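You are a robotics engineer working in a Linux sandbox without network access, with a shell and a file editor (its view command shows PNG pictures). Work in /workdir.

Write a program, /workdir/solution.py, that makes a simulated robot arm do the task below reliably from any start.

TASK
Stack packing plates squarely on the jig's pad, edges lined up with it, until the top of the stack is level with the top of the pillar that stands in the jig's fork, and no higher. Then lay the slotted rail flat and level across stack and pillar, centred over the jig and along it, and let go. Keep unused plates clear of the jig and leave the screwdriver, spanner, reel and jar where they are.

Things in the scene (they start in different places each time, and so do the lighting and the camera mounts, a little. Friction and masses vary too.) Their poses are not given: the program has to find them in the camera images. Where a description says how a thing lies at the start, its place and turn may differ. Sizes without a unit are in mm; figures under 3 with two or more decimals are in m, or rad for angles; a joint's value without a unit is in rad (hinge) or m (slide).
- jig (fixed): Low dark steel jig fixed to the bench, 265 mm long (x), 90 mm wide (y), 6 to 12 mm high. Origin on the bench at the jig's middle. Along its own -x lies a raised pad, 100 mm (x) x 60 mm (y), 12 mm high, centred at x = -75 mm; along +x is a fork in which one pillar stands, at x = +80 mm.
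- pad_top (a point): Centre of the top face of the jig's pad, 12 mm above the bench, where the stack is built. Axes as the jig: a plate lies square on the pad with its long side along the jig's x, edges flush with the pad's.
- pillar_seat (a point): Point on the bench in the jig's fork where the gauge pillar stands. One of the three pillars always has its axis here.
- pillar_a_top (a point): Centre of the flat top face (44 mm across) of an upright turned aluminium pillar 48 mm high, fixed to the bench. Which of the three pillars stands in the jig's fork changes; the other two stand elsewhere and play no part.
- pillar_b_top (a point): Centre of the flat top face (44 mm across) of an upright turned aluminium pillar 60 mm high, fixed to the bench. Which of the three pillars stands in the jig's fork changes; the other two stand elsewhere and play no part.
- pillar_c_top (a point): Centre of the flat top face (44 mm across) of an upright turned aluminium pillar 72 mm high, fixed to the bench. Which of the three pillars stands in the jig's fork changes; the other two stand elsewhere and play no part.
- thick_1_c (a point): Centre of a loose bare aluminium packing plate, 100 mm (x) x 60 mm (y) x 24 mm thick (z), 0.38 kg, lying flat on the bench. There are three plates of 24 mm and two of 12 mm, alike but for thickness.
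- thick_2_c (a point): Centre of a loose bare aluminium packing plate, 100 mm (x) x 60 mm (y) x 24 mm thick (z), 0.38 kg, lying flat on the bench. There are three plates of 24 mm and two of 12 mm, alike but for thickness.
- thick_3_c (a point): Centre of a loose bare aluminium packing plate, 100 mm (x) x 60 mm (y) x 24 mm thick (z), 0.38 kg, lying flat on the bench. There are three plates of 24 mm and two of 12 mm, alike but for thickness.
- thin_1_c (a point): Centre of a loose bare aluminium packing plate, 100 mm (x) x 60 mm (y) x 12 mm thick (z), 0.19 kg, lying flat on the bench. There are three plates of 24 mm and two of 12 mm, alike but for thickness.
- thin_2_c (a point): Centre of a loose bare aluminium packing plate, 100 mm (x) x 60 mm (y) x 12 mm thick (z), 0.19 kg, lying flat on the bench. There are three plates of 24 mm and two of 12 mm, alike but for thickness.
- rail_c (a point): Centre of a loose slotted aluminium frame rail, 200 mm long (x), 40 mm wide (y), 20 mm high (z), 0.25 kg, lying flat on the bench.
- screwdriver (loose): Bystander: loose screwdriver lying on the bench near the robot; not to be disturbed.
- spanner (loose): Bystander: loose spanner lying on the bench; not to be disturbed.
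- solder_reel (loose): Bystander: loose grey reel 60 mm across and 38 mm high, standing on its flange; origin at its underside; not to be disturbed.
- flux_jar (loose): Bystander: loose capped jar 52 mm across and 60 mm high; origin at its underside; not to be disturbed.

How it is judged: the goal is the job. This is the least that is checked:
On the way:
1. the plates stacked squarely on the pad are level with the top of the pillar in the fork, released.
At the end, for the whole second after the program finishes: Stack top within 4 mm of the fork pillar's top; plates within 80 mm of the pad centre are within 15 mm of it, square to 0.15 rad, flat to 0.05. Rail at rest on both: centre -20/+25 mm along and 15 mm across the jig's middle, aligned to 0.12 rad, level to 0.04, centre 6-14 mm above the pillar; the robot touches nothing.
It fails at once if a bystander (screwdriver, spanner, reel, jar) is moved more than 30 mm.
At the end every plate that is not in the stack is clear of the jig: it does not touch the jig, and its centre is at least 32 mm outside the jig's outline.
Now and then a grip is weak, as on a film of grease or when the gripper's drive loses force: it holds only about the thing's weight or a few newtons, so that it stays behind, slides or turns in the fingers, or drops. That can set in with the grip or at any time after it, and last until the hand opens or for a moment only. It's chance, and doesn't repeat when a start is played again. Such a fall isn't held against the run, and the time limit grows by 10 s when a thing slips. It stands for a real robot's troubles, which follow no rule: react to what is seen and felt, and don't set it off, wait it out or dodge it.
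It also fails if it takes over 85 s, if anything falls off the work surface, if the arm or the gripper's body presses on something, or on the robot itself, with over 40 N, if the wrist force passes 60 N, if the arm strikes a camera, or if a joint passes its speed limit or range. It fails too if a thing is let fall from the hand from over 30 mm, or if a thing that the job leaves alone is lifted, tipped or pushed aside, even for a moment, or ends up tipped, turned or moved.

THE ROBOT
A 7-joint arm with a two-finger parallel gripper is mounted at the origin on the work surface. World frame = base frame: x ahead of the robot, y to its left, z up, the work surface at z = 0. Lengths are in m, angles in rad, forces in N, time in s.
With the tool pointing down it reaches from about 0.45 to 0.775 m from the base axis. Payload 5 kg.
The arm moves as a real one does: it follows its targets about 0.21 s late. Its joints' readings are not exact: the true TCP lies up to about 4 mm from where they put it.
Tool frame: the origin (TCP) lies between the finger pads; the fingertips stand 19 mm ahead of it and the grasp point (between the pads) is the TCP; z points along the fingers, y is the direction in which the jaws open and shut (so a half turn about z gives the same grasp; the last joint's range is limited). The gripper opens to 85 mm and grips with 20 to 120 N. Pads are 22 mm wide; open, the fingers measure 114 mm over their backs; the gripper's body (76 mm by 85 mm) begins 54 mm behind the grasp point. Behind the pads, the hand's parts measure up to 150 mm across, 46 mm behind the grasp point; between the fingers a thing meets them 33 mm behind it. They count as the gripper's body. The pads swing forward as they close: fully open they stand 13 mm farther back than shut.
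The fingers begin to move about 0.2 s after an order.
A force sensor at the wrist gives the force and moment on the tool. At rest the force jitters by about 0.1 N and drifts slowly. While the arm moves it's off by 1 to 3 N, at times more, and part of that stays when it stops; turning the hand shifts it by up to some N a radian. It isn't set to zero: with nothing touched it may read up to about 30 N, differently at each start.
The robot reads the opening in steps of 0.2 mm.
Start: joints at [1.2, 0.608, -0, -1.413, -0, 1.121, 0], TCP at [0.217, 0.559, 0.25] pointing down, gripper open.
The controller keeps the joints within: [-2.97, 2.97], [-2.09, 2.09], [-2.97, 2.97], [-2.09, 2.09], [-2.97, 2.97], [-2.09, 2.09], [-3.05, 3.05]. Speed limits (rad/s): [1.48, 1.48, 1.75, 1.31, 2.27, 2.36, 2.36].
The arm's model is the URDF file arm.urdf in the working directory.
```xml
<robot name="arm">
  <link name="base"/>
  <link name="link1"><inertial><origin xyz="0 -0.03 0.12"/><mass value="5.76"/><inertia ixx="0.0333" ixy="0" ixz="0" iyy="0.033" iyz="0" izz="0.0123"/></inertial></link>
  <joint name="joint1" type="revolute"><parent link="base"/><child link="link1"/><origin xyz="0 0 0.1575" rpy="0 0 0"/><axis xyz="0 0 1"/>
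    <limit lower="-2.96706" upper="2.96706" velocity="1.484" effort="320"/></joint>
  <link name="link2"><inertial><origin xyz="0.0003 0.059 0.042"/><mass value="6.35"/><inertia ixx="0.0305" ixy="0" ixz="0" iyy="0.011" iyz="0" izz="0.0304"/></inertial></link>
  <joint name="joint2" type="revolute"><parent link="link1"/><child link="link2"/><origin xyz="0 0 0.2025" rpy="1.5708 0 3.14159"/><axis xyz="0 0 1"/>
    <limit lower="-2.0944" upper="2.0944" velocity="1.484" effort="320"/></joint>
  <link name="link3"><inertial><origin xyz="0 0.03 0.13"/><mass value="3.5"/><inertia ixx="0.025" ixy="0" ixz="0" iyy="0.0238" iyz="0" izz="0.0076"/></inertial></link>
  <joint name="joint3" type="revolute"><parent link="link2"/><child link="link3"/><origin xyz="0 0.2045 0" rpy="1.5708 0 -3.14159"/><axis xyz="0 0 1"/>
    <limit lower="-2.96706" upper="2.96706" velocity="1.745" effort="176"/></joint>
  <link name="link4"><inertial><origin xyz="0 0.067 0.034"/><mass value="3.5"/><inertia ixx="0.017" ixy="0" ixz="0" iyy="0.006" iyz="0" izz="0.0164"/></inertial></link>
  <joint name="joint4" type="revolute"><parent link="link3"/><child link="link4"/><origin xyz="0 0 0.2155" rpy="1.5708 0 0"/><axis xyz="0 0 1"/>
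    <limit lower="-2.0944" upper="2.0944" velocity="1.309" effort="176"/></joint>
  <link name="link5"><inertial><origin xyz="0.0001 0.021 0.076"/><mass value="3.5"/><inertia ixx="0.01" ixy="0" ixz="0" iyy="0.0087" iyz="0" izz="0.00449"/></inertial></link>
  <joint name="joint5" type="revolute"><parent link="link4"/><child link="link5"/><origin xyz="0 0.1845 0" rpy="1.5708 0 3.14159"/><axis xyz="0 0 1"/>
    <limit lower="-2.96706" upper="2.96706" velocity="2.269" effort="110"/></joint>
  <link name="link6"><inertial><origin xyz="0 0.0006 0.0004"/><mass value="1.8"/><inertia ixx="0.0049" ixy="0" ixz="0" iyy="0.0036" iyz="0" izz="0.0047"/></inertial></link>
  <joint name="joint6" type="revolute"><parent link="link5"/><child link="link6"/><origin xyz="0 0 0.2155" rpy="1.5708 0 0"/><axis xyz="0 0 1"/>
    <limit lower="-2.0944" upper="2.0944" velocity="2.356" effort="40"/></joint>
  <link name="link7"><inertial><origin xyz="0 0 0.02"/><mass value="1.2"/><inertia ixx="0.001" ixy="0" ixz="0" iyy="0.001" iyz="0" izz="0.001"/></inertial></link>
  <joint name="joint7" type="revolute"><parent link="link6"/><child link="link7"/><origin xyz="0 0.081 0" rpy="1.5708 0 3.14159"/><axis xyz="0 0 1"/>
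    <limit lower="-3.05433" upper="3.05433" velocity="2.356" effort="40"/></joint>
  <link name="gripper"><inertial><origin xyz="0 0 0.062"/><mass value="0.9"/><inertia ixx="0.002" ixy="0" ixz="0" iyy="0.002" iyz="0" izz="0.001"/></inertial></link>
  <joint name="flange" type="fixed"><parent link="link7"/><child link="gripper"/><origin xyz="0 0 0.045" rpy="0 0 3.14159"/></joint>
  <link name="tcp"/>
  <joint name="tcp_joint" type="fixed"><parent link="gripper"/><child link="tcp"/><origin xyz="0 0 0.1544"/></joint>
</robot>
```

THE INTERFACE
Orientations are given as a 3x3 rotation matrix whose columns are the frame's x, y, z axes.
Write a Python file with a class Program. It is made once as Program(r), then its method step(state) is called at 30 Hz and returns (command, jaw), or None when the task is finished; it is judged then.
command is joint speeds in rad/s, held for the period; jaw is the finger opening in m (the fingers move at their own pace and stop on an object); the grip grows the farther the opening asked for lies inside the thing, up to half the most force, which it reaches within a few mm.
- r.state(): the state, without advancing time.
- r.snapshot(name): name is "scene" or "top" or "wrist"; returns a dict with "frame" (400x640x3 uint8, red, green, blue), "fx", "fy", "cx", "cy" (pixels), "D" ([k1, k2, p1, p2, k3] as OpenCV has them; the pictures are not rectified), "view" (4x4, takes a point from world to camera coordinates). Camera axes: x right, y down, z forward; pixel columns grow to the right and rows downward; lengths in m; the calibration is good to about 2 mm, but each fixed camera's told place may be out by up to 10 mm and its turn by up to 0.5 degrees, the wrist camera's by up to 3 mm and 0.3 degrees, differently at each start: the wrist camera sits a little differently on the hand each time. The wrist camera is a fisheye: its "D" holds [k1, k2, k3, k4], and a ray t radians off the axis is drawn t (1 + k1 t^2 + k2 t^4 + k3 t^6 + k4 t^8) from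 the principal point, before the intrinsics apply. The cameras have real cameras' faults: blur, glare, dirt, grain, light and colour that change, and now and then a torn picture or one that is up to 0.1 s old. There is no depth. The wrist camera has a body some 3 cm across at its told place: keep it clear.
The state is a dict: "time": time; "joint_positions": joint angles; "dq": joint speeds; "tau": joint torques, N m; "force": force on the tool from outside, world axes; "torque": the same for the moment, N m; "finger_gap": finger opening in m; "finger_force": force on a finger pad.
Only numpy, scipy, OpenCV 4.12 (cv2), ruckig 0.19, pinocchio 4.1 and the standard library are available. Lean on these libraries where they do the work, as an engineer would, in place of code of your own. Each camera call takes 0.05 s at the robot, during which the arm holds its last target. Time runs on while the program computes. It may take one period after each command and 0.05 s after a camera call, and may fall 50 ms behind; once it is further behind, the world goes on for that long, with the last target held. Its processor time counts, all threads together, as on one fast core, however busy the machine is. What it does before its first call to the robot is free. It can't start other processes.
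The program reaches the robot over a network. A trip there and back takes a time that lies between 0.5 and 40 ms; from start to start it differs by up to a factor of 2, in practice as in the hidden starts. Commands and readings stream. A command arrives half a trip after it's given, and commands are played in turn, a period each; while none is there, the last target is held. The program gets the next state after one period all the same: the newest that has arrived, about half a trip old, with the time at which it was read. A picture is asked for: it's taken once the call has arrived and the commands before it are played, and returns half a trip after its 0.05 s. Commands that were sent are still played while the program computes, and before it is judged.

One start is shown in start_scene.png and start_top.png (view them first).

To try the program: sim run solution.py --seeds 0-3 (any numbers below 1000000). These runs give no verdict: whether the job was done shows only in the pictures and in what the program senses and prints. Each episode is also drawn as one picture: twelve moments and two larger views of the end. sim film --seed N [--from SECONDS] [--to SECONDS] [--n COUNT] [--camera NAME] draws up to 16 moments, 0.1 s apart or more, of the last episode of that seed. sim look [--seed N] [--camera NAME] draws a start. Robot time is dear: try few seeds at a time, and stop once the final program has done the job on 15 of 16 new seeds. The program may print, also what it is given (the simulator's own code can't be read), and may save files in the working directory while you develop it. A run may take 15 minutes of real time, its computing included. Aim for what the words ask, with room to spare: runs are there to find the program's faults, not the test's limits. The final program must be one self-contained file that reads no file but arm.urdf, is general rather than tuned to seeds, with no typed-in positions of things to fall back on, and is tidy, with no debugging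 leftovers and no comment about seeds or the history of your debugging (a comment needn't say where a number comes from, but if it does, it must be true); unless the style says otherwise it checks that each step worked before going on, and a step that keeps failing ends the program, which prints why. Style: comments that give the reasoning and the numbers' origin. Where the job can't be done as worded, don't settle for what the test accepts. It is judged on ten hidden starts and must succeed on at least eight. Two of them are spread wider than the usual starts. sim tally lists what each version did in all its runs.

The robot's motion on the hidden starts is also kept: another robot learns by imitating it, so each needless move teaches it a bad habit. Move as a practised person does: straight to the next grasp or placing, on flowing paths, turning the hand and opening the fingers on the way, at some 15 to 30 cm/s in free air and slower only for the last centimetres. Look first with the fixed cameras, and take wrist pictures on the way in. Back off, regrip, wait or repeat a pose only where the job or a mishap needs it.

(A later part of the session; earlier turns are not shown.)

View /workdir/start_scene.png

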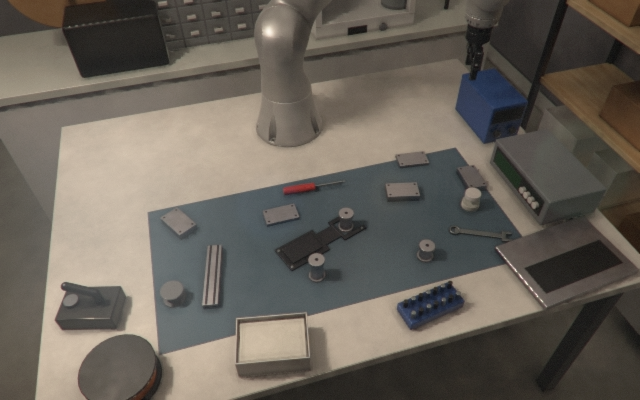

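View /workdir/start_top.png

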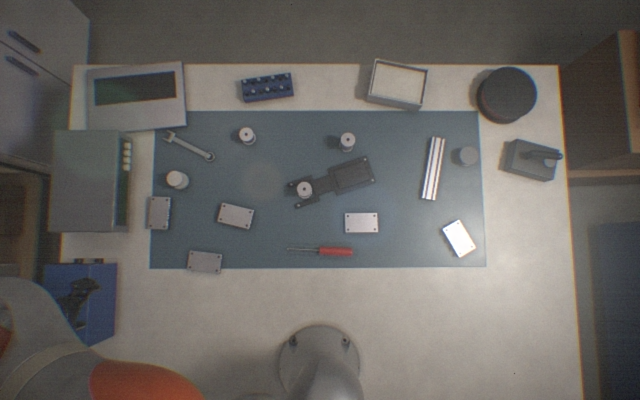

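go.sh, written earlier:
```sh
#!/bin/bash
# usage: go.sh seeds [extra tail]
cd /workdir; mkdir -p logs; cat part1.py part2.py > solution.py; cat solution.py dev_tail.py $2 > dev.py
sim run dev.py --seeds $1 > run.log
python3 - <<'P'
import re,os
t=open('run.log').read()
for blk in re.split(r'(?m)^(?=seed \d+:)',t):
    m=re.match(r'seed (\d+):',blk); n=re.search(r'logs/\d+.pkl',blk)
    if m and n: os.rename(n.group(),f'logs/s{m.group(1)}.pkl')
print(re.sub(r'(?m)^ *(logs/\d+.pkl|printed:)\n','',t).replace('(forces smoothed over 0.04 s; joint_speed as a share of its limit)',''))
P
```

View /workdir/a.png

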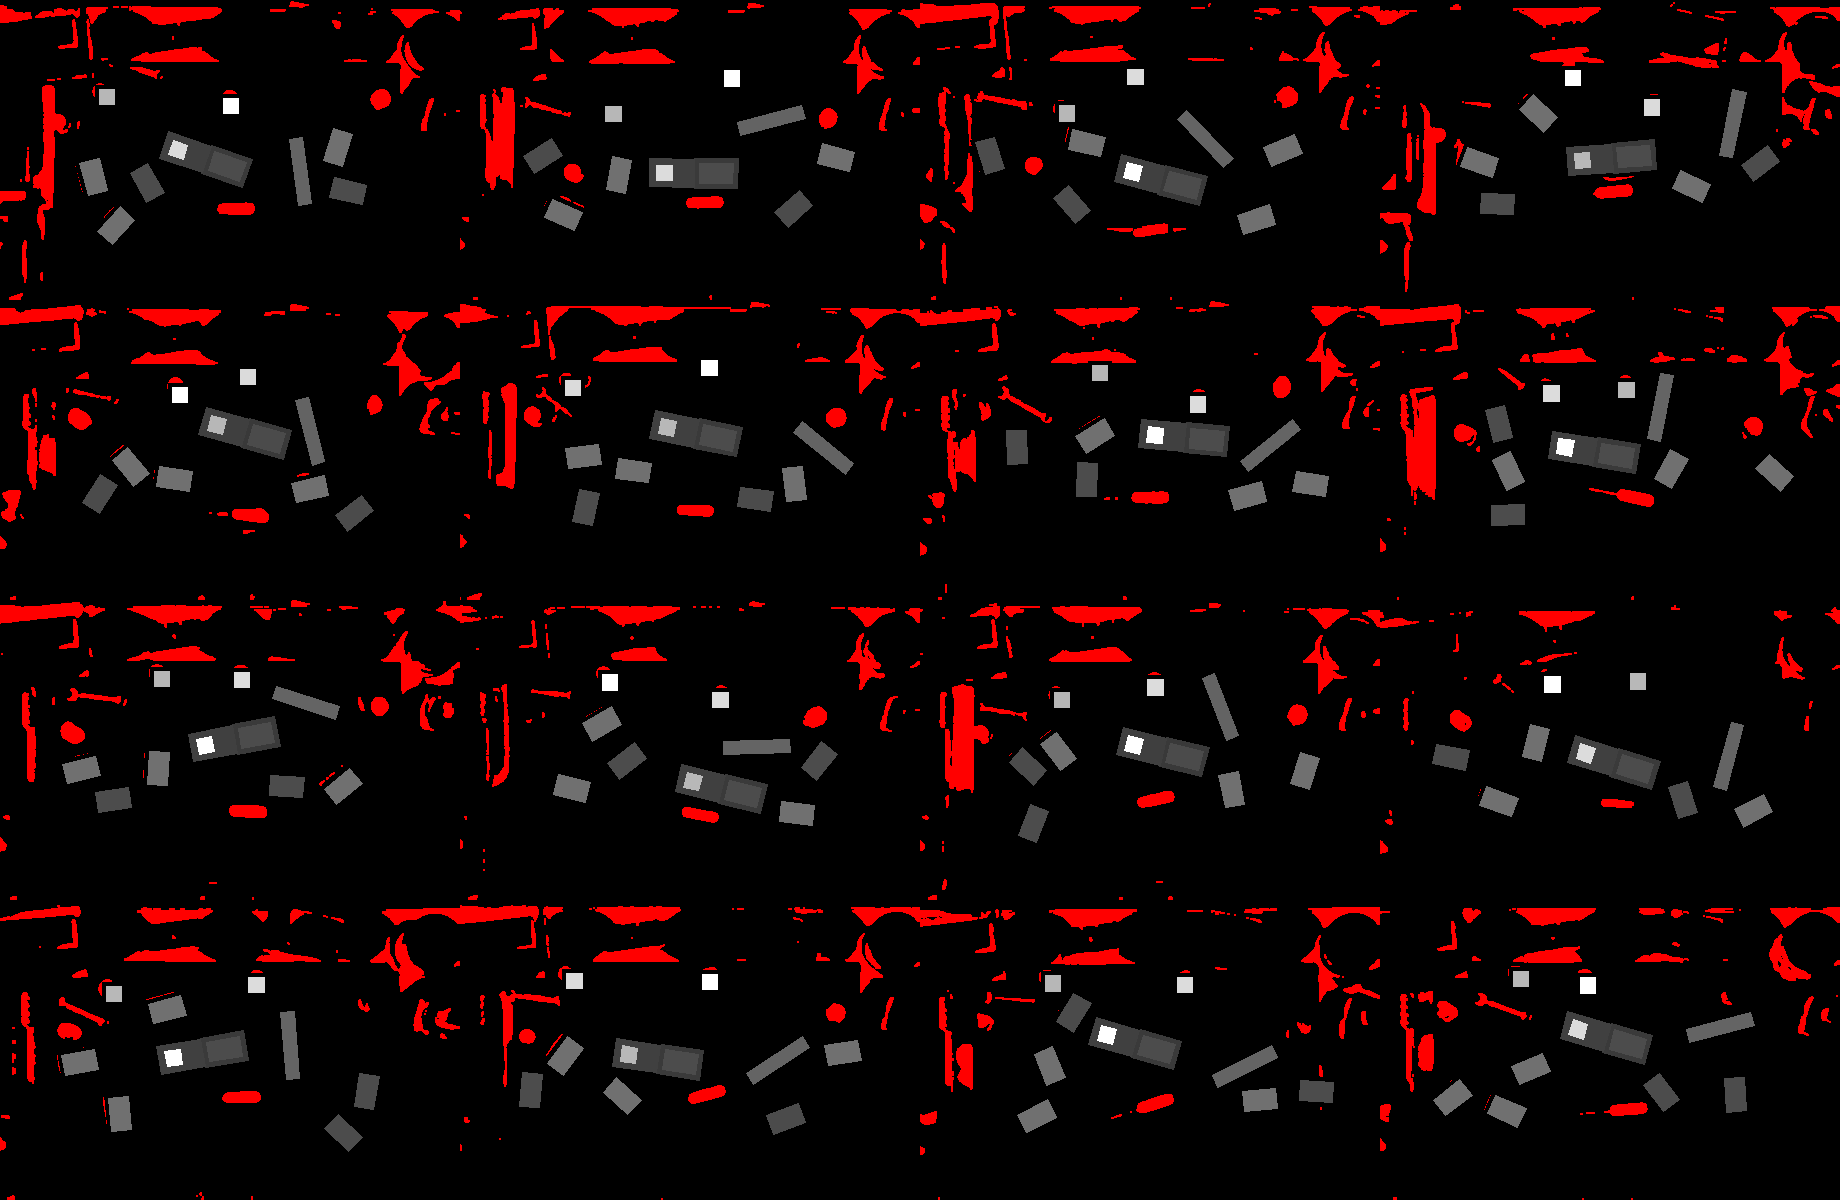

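```bash
cd /workdir; time ./go.sh 3,7
```

```text
seed 3: stopped at 50.53 s: the force at the wrist passed 60 N (50.53 s, 0.47 s of it while the program computed)
  peaks : {'wrist_N': 69.78, 'joint_speed': 0.74}
    0.00 pillar 0.048 jig [0.5034 0.0011 1.6463] [(np.float64(0.024), 0.42, -0.25), (np.float64(0.024), 0.64, 0.21), (np.float64(0.012), 0.49, -0.45), (np.float64(0.012), 0.37, 0.34), (np.float64(0.024), 0.49, 0.39)]
    0.00 pick plate 0.012 [0.37 0.34 1.52] open 0.08 cost 0.00
    43.10  obs plate True 0.77 meas [  1.4  -1.2   3.4 -18.2] doubt 3.1 z 0.180
seed 7: stopped at 62.58 s: the force at the wrist passed 60 N (62.58 s, 0.48 s of it while the program computed)
  peaks : {'wrist_N': 99.26, 'joint_speed': 0.75}
    0.00 pillar 0.072 jig [0.5237 0.0538 1.4095] [(np.float64(0.024), 0.47, -0.18), (np.float64(0.012), 0.61, 0.33), (np.float64(0.024), 0.47, 0.3), (np.float64(0.012), 0.33, 0.3), (np.float64(0.024), 0.46, -0.5)]
    0.00 pick plate 0.012 [0.33 0.3  1.6 ] open 0.08 cost 0.00
    43.74  obs plate True 0.84 meas [  1.4  -1.7   3.9 -25.1] doubt 2.4 z 0.154
    61.98  obs plate False 0.28 meas [ -8.3  19.4   2.3 -41.4] doubt 2.4 z 0.072
seed 3 drawn, picture: /workdir/pics/film_23_3.png
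seed 7 drawn, picture: /workdir/pics/film_23_7.png
2 run


real	0m43.342s
user	0m0.047s
sys	0m0.019s
```

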